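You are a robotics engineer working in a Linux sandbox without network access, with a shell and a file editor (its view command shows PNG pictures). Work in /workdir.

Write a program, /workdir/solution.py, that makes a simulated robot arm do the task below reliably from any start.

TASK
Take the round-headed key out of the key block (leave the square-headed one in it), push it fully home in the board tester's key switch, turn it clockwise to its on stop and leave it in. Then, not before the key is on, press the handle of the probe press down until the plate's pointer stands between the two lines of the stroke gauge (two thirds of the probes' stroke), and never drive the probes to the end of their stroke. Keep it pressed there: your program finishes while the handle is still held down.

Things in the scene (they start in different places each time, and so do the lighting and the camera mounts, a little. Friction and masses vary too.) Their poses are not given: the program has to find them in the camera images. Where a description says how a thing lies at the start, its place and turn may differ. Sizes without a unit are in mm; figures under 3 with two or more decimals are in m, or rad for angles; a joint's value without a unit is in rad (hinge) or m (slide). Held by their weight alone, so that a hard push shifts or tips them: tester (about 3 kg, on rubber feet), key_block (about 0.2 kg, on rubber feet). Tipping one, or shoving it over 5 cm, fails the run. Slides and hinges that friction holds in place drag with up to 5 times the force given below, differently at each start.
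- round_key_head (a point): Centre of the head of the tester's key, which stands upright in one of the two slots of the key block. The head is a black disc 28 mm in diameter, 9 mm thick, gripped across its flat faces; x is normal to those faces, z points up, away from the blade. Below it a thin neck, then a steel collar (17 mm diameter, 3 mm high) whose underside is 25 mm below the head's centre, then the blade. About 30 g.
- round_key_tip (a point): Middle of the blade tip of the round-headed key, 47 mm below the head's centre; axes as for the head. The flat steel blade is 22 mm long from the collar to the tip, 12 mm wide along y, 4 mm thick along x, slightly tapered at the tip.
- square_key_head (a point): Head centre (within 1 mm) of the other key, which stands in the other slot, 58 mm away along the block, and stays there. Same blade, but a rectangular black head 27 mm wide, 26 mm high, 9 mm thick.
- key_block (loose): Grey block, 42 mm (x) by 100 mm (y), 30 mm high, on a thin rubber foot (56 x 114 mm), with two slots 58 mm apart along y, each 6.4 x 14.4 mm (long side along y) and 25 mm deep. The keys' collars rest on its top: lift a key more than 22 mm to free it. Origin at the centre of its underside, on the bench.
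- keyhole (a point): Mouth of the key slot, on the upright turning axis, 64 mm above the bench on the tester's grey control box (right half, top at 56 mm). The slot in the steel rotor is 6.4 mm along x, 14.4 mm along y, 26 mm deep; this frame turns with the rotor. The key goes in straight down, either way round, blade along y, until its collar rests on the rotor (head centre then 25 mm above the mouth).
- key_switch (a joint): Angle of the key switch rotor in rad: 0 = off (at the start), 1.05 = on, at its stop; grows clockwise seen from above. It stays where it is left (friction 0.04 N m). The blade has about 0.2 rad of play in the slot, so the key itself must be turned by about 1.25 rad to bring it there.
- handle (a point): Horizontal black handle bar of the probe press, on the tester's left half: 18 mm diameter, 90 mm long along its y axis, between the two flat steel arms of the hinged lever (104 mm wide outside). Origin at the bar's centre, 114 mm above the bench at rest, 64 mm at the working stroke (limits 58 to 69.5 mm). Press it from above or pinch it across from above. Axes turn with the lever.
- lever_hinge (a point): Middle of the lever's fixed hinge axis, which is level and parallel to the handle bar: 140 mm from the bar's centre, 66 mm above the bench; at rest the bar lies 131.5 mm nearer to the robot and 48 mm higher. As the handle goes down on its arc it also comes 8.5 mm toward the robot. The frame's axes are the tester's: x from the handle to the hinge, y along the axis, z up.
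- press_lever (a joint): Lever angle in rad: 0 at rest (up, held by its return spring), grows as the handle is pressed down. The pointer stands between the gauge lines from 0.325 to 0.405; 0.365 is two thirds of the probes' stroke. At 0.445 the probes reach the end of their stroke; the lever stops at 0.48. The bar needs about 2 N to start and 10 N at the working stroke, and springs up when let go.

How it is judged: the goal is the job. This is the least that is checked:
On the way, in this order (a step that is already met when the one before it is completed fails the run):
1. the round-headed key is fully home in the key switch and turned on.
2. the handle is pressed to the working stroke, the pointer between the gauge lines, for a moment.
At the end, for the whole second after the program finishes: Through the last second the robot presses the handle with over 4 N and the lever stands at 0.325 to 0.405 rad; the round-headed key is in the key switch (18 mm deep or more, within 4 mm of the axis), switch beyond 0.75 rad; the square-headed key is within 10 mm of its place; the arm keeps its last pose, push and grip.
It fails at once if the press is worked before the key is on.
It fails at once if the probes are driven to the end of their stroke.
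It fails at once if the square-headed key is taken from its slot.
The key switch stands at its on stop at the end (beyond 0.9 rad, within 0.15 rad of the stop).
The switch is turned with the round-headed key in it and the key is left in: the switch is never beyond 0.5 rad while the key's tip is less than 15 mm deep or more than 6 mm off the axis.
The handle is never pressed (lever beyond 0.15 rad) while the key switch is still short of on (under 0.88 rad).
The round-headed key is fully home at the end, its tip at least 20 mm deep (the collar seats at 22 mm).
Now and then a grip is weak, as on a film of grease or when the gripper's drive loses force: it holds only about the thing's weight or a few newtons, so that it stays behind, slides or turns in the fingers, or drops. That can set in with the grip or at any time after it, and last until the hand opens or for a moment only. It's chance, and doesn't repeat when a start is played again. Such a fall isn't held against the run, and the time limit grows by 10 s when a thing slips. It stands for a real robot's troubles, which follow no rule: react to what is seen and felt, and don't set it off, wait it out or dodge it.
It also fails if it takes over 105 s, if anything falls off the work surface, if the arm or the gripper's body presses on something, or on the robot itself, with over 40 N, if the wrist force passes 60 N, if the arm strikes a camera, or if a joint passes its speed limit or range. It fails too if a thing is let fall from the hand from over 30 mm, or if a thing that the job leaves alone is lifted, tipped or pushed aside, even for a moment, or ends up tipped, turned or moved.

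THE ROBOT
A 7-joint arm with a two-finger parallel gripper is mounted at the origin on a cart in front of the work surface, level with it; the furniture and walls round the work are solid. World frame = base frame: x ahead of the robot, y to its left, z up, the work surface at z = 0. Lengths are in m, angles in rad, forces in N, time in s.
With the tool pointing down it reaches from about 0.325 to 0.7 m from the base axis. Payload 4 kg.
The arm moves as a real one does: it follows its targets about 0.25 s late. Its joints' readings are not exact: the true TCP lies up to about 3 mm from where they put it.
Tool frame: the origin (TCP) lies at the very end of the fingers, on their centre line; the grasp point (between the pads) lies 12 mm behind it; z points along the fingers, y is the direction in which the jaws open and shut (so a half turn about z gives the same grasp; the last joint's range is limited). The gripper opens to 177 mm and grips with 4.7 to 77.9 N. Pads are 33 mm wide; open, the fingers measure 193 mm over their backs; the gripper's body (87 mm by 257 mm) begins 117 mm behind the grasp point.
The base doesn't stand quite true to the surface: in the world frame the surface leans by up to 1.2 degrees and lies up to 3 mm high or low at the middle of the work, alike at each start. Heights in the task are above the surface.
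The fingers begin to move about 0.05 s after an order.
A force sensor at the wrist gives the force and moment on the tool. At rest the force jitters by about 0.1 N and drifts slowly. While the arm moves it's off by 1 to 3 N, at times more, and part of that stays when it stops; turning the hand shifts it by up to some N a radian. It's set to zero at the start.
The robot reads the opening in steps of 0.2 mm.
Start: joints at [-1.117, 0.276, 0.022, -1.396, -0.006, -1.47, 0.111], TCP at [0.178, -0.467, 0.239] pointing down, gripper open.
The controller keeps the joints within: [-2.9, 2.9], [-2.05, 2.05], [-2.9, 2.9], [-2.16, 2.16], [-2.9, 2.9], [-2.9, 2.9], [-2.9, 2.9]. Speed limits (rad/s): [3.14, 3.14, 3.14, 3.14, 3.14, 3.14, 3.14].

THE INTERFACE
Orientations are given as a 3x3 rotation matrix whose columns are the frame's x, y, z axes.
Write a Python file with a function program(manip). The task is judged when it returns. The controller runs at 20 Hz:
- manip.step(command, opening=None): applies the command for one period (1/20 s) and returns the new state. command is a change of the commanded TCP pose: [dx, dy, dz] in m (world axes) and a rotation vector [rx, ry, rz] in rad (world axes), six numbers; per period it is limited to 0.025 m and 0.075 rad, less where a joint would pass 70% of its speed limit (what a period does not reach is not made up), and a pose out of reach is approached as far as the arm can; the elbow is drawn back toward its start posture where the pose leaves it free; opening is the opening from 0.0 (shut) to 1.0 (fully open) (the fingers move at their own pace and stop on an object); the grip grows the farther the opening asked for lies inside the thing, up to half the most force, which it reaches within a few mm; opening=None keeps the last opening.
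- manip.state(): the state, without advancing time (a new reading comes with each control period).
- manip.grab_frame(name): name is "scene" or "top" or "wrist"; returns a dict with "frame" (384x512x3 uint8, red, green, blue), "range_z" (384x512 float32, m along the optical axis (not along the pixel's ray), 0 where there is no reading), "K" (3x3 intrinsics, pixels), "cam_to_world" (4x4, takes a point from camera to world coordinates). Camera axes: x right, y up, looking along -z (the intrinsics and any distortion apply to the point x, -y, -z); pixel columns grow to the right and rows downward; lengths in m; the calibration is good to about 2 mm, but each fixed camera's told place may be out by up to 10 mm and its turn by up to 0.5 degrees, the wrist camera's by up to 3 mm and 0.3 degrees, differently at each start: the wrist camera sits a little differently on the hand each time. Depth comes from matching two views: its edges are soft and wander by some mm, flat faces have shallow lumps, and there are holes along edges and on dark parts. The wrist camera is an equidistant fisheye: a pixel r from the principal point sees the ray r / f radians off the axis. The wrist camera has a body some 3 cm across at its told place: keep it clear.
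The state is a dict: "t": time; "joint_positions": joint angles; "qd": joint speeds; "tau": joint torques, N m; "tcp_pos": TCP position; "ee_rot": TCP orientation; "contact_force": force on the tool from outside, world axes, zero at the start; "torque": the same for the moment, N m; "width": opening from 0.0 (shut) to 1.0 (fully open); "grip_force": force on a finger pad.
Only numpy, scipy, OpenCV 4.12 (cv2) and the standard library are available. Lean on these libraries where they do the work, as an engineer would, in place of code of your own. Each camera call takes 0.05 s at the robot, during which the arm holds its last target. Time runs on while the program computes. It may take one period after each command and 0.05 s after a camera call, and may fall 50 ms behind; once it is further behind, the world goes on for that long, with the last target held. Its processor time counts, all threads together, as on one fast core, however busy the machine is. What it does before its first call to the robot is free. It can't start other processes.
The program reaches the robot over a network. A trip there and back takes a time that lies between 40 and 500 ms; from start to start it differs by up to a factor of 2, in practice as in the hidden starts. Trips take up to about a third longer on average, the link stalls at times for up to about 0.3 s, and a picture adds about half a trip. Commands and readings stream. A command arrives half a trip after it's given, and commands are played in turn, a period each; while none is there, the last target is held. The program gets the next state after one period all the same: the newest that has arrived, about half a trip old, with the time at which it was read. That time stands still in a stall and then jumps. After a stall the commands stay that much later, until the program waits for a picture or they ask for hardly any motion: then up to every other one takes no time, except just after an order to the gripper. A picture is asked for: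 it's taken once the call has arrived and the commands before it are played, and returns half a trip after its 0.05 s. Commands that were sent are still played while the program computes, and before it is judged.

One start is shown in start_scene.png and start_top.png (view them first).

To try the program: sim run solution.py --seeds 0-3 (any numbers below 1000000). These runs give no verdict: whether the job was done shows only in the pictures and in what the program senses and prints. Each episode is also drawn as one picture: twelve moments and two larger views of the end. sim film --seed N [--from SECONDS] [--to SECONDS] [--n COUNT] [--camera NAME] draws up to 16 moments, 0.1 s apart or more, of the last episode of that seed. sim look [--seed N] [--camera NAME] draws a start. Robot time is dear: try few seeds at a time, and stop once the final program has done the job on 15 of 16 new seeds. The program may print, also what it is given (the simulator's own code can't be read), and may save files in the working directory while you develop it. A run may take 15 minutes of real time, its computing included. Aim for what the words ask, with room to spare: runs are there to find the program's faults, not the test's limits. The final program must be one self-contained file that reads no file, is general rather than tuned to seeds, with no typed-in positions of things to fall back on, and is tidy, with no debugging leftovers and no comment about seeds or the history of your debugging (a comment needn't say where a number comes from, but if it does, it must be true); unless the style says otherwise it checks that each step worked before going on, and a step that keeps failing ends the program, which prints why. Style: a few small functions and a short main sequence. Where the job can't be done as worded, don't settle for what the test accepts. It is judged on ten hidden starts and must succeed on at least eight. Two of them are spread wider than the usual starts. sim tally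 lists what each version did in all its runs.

View /workdir/start_scene.png

View /workdir/start_top.png

```bash
cd /workdir; ls -la; sim --help; sim run --help; sim look --help; sim film --help; nproc; python3 -c "import sys,scipy,numpy,cv2;print(sys.version,scipy.__version__,numpy.__version__)"; python3 -c "import matplotlib"
```

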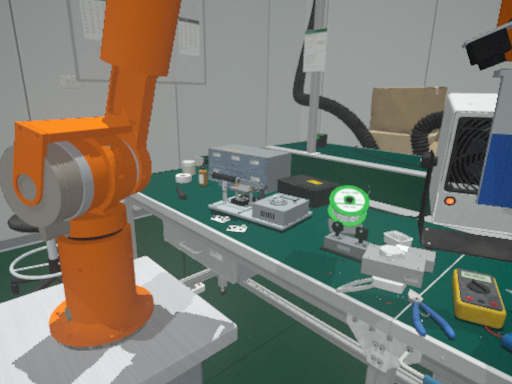

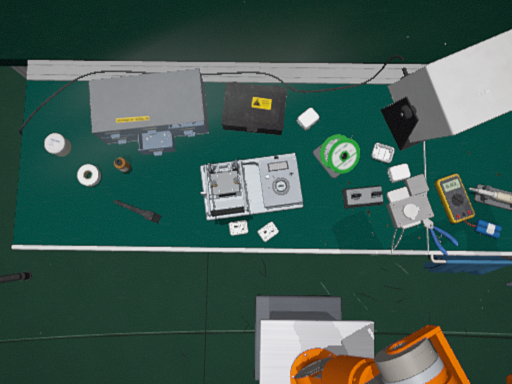

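```text
total 600
drwxr-xr-x  3 agent agent   4096 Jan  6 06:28 .
drwxr-xr-x 23 root  root    4096 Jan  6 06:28 ..
drwxr-xr-x  2 agent agent   4096 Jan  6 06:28 pics
-rw-r--r--  1 agent agent 298500 Jan  1  1970 start_scene.png
-rw-r--r--  1 agent agent 300898 Jan  1  1970 start_top.png
usage: sim [-h] {run,look,film,tally} ...

positional arguments:
  {run,look,film,tally}

options:
  -h, --help            show this help message and exit
usage: sim run [-h] [--seeds SEEDS] [--film] program

positional arguments:
  program

options:
  -h, --help     show this help message and exit
  --seeds SEEDS
  --film
usage: sim look [-h] [--seed SEED] [--camera CAMERA]

options:
  -h, --help       show this help message and exit
  --seed SEED
  --camera CAMERA
usage: sim film [-h] [--seed SEED] [--from START] [--to STOP] [--n N]
                [--camera CAMERA]

options:
  -h, --help       show this help message and exit
  --seed SEED
  --from START
  --to STOP
  --n N
  --camera CAMERA
4
3.13.15 (main, Aug  5 2026, 12:25:43) [GCC 15.3.0] 1.16.1 2.3.5
Traceback (most recent call last):
  File "<string>", line 1, in <module>
    import matplotlib
ModuleNotFoundError: No module named 'matplotlib'
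```

```bash
cd /workdir; sim look --seed 1 --camera top; sim look --seed 2 --camera wrist; sim look --seed 3; sim tally; ls -la pics
```

```text
picture: /workdir/pics/look_1.png
picture: /workdir/pics/look_2.png
picture: /workdir/pics/look_3.png
no runs yet
total 884
drwxr-xr-x 2 agent agent   4096 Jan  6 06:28 .
drwxr-xr-x 3 agent agent   4096 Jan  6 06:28 ..
-rw-r--r-- 1 agent agent 306877 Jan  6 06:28 look_1.png
-rw-r--r-- 1 agent agent 278464 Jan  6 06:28 look_2.png
-rw-r--r-- 1 agent agent 307829 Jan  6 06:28 look_3.png
```

View /workdir/pics/look_1.png

View /workdir/pics/look_2.png

View /workdir/pics/look_3.png

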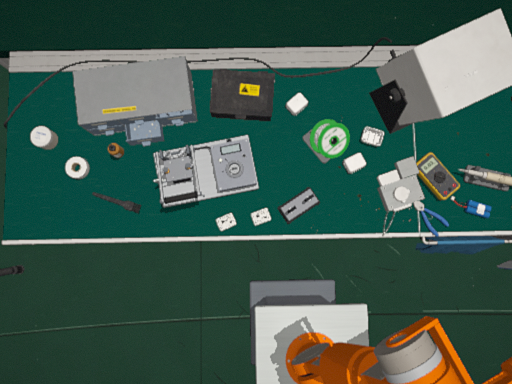

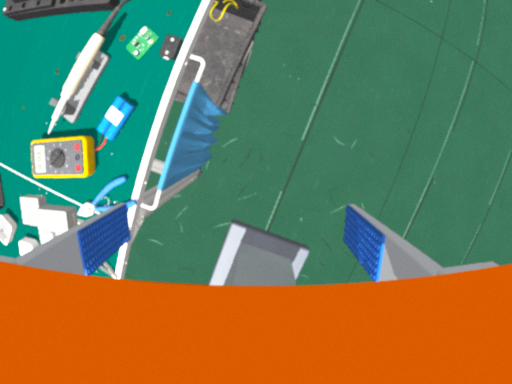

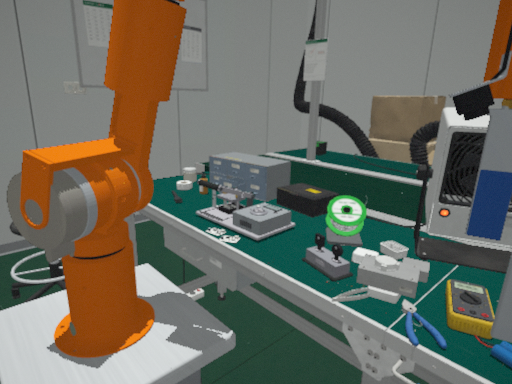

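```bash
cd /workdir; mkdir -p data; cat > grab0.py <<'E'
import numpy as np, pickle, time, os
def program(manip):
    s=manip.state()
    d={'state':s}
    for n in ('top','scene','wrist'):
        d[n]=manip.grab_frame(n)
        print(n,manip.state()['t'])
    k=len([f for f in os.listdir('data') if f.startswith('start')])
    pickle.dump(d,open('data/start%d.pkl'%k,'wb'))
    if k==0:
        print(s)
        for n in ('top','scene','wrist'):
            print(n,d[n].keys(),d[n]['K'],d[n]['cam_to_world'])
E
time sim run grab0.py --seeds 0-7; ls data
```

```text
seed 0: ran (2.43 s)
  peaks (forces smoothed over 0.04 s; joint_speed as a share of its limit): {'wrist_N': 0.06, 'joint_speed': 0.0}
  printed:
    top 0.275
    scene 0.65
    wrist 1.025
seed 1: ran (3.0 s)
  peaks (forces smoothed over 0.04 s; joint_speed as a share of its limit): {'wrist_N': 0.06, 'joint_speed': 0.0}
  printed:
    top 0.3833
    scene 0.9583
    wrist 1.5
seed 2: ran (2.86 s)
  peaks (forces smoothed over 0.04 s; joint_speed as a share of its limit): {'wrist_N': 0.06, 'joint_speed': 0.0}
  printed:
    top 0.3583
    scene 0.8833
    wrist 1.3917
seed 3: ran (2.73 s)
  peaks (forces smoothed over 0.04 s; joint_speed as a share of its limit): {'wrist_N': 0.06, 'joint_speed': 0.0}
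  printed:
    top 0.3167
    scene 0.8
    wrist 1.2833
    {'t': 0.0, 'joint_positions': array([-1.11880377,  0.27984122,  0.02599753, -1.39633814, -0.00401643,
           -1.46776971,  0.11251034]), 'qd': array([-0.00095371,  0.00134919, -0.00147225, -0.00036807, -0.00065663,
           -0.00176145,  0.00026197]), 'tau': array([  0.36451929, -21.77997365,  -0.82043018,  15.37670129,
            -0.98505303,   0.03298089,   0.02338756]), 'tcp_pos': array([ 0.18021015, -0.4672837 ,  0.23618022]), 'ee_rot': array([[ 0.35685316, -0.93415878,  0.00178898],
           [-0.93415685, -0.35684577,  0.00347505],
           [-0.00260786, -0.00291127, -0.99999236]]), 'contact_force': array([0., 0., 0.]), 'torque': array([-0.00426605, -0.00593058, -0.00906889]), 'grip_force': 0.0, 'width': 0.9996392333709131}
    top dict_keys(['frame', 'range_z', 'K', 'cam_to_world']) [[482.00411972   0.         256.36074816]
     [  0.         482.00411972 188.8361698 ]
     [  0.           0.           1.        ]] [[-0.01227775  0.99359738 -0.11230983  0.33534352]
     [-0.99991174 -0.01162967  0.00642383  0.16662969]
     [ 0.00507658  0.11237879  0.99365247  1.42131711]
     [ 0.          0.          0.          1.        ]]
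    scene dict_keys(['frame', 'range_z', 'K', 'cam_to_world']) [[338.2081637    0.         253.1124254 ]
     [  0.         338.2081637  193.08624596]
     [  0.           0.           1.        ]] [[ 0.738839    0.17120166 -0.65177214 -0.15243508]
     [-0.67323957  0.22974714 -0.70282624 -0.51234736]
     [ 0.02941777  0.95807424  0.28500588  0.37962825]
     [ 0.          0.          0.          1.        ]]
    wrist dict_keys(['frame', 'range_z', 'K', 'cam_to_world']) [[297.31863964   0.         257.79004949]
     [  0.         297.31863964 193.04759967]
     [  0.           0.           1.        ]] [[-0.93428826  0.34967711  0.06950807  0.18645559]
     [-0.35650594 -0.91468965 -0.19038476 -0.53782365]
     [-0.00299488 -0.20265429  0.97924577  0.45984096]
     [ 0.          0.          0.          1.        ]]
seed 4: ran (2.63 s)
  peaks (forces smoothed over 0.04 s; joint_speed as a share of its limit): {'wrist_N': 0.06, 'joint_speed': 0.0}
  printed:
    top 0.3083
    scene 0.7583
    wrist 1.2
seed 5: ran (2.61 s)
  peaks (forces smoothed over 0.04 s; joint_speed as a share of its limit): {'wrist_N': 0.06, 'joint_speed': 0.0}
  printed:
    top 0.3167
    scene 0.75
    wrist 1.1833
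seed 6: ran (2.43 s)
  peaks (forces smoothed over 0.04 s; joint_speed as a share of its limit): {'wrist_N': 0.06, 'joint_speed': 0.0}
  printed:
    top 0.2667
    scene 0.6417
    wrist 0.95
seed 7: ran (2.56 s)
  peaks (forces smoothed over 0.04 s; joint_speed as a share of its limit): {'wrist_N': 0.06, 'joint_speed': 0.0}
  printed:
    top 0.2917
    scene 0.7
    wrist 1.125
8 run
start0.pkl
start1.pkl
start2.pkl
start3.pkl
start4.pkl
start5.pkl
start6.pkl
start7.pkl

real	0m17.042s
user	0m0.015s
sys	0m0.014s
```

```bash
cd /workdir; cat > util.py <<'E'
import numpy as np, cv2, pickle
def cloud(f, fisheye=False):
    K=f['K'];z=f['range_z'].astype(float)
    v,u=np.mgrid[:384,:512]
    a=(u-K[0,2])/K[0,0]; b=(v-K[1,2])/K[1,1]
    if fisheye:
        r=np.hypot(a,b)+1e-9; s=np.tan(r)/r; a=a*s;b=b*s
    P=np.stack([a*z,-b*z,-z],-1)
    T=f['cam_to_world']
    return P@T[:3,:3].T+T[:3,3], z>0
def hcol(h,ok,lo=-0.01,hi=0.13):
    c=cv2.applyColorMap(np.clip((h-lo)/(hi-lo)*255,0,255).astype(np.uint8),cv2.COLORMAP_TURBO); c[~ok]=0; return c
E
cat > v.py <<'E'
from util import *
rows=[]
for k in range(8):
    d=pickle.load(open(f'data/start{k}.pkl','rb'))
    f=d['top'];P,ok=cloud(f)
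    a=f['frame'][...,::-1][80:260,110:440];b=hcol(P[...,2],ok)[80:260,110:440]
    rows.append(cv2.resize(np.hstack([a,b]),None,fx=2,fy=2,interpolation=cv2.INTER_CUBIC))
    s=d['state'];T=np.eye(4);T[:3,:3]=s['ee_rot'];T[:3,3]=s['tcp_pos']
    print(np.round(np.linalg.inv(T)@d['wrist']['cam_to_world'],4)[:3], d['wrist']['K'][:2].ravel())
cv2.imwrite('pics/a.png',np.vstack(rows[:4]));cv2.imwrite('pics/b.png',np.vstack(rows[4:]))
E
python3 v.py
```

View /workdir/pics/a.png

View /workdir/pics/b.png

```text
[[-4.000e-04  9.798e-01  2.001e-01  6.750e-02]
 [ 1.000e+00  3.000e-04  2.000e-04  1.870e-02]
 [ 1.000e-04  2.001e-01 -9.798e-01 -2.239e-01]] [297.31863964   0.         257.79004949   0.         297.31863964
 193.04759967]
[[-4.000e-04  9.798e-01  2.001e-01  6.750e-02]
 [ 1.000e+00  4.000e-04  2.000e-04  1.870e-02]
 [ 1.000e-04  2.001e-01 -9.798e-01 -2.239e-01]] [297.31863964   0.         257.79004949   0.         297.31863964
 193.04759967]
[[-4.000e-04  9.798e-01  2.001e-01  6.750e-02]
 [ 1.000e+00  3.000e-04  2.000e-04  1.870e-02]
 [ 1.000e-04  2.001e-01 -9.798e-01 -2.239e-01]] [297.31863964   0.         257.79004949   0.         297.31863964
 193.04759967]
[[-4.000e-04  9.798e-01  2.001e-01  6.750e-02]
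 [ 1.000e+00  4.000e-04  2.000e-04  1.870e-02]
 [ 1.000e-04  2.001e-01 -9.798e-01 -2.239e-01]] [297.31863964   0.         257.79004949   0.         297.31863964
 193.04759967]
[[-4.000e-04  9.798e-01  2.001e-01  6.750e-02]
 [ 1.000e+00  3.000e-04  2.000e-04  1.870e-02]
 [ 1.000e-04  2.001e-01 -9.798e-01 -2.239e-01]] [297.31863964   0.         257.79004949   0.         297.31863964
 193.04759967]
[[-4.000e-04  9.798e-01  2.001e-01  6.750e-02]
 [ 1.000e+00  4.000e-04  2.000e-04  1.870e-02]
 [ 1.000e-04  2.001e-01 -9.798e-01 -2.239e-01]] [297.31863964   0.         257.79004949   0.         297.31863964
 193.04759967]
[[-4.000e-04  9.798e-01  2.001e-01  6.750e-02]
 [ 1.000e+00  4.000e-04  2.000e-04  1.870e-02]
 [ 1.000e-04  2.001e-01 -9.798e-01 -2.239e-01]] [297.31863964   0.         257.79004949   0.         297.31863964
 193.04759967]
[[-4.000e-04  9.798e-01  2.001e-01  6.750e-02]
 [ 1.000e+00  3.000e-04  2.000e-04  1.870e-02]
 [ 1.000e-04  2.001e-01 -9.798e-01 -2.239e-01]] [297.31863964   0.         257.79004949   0.         297.31863964
 193.04759967]
```

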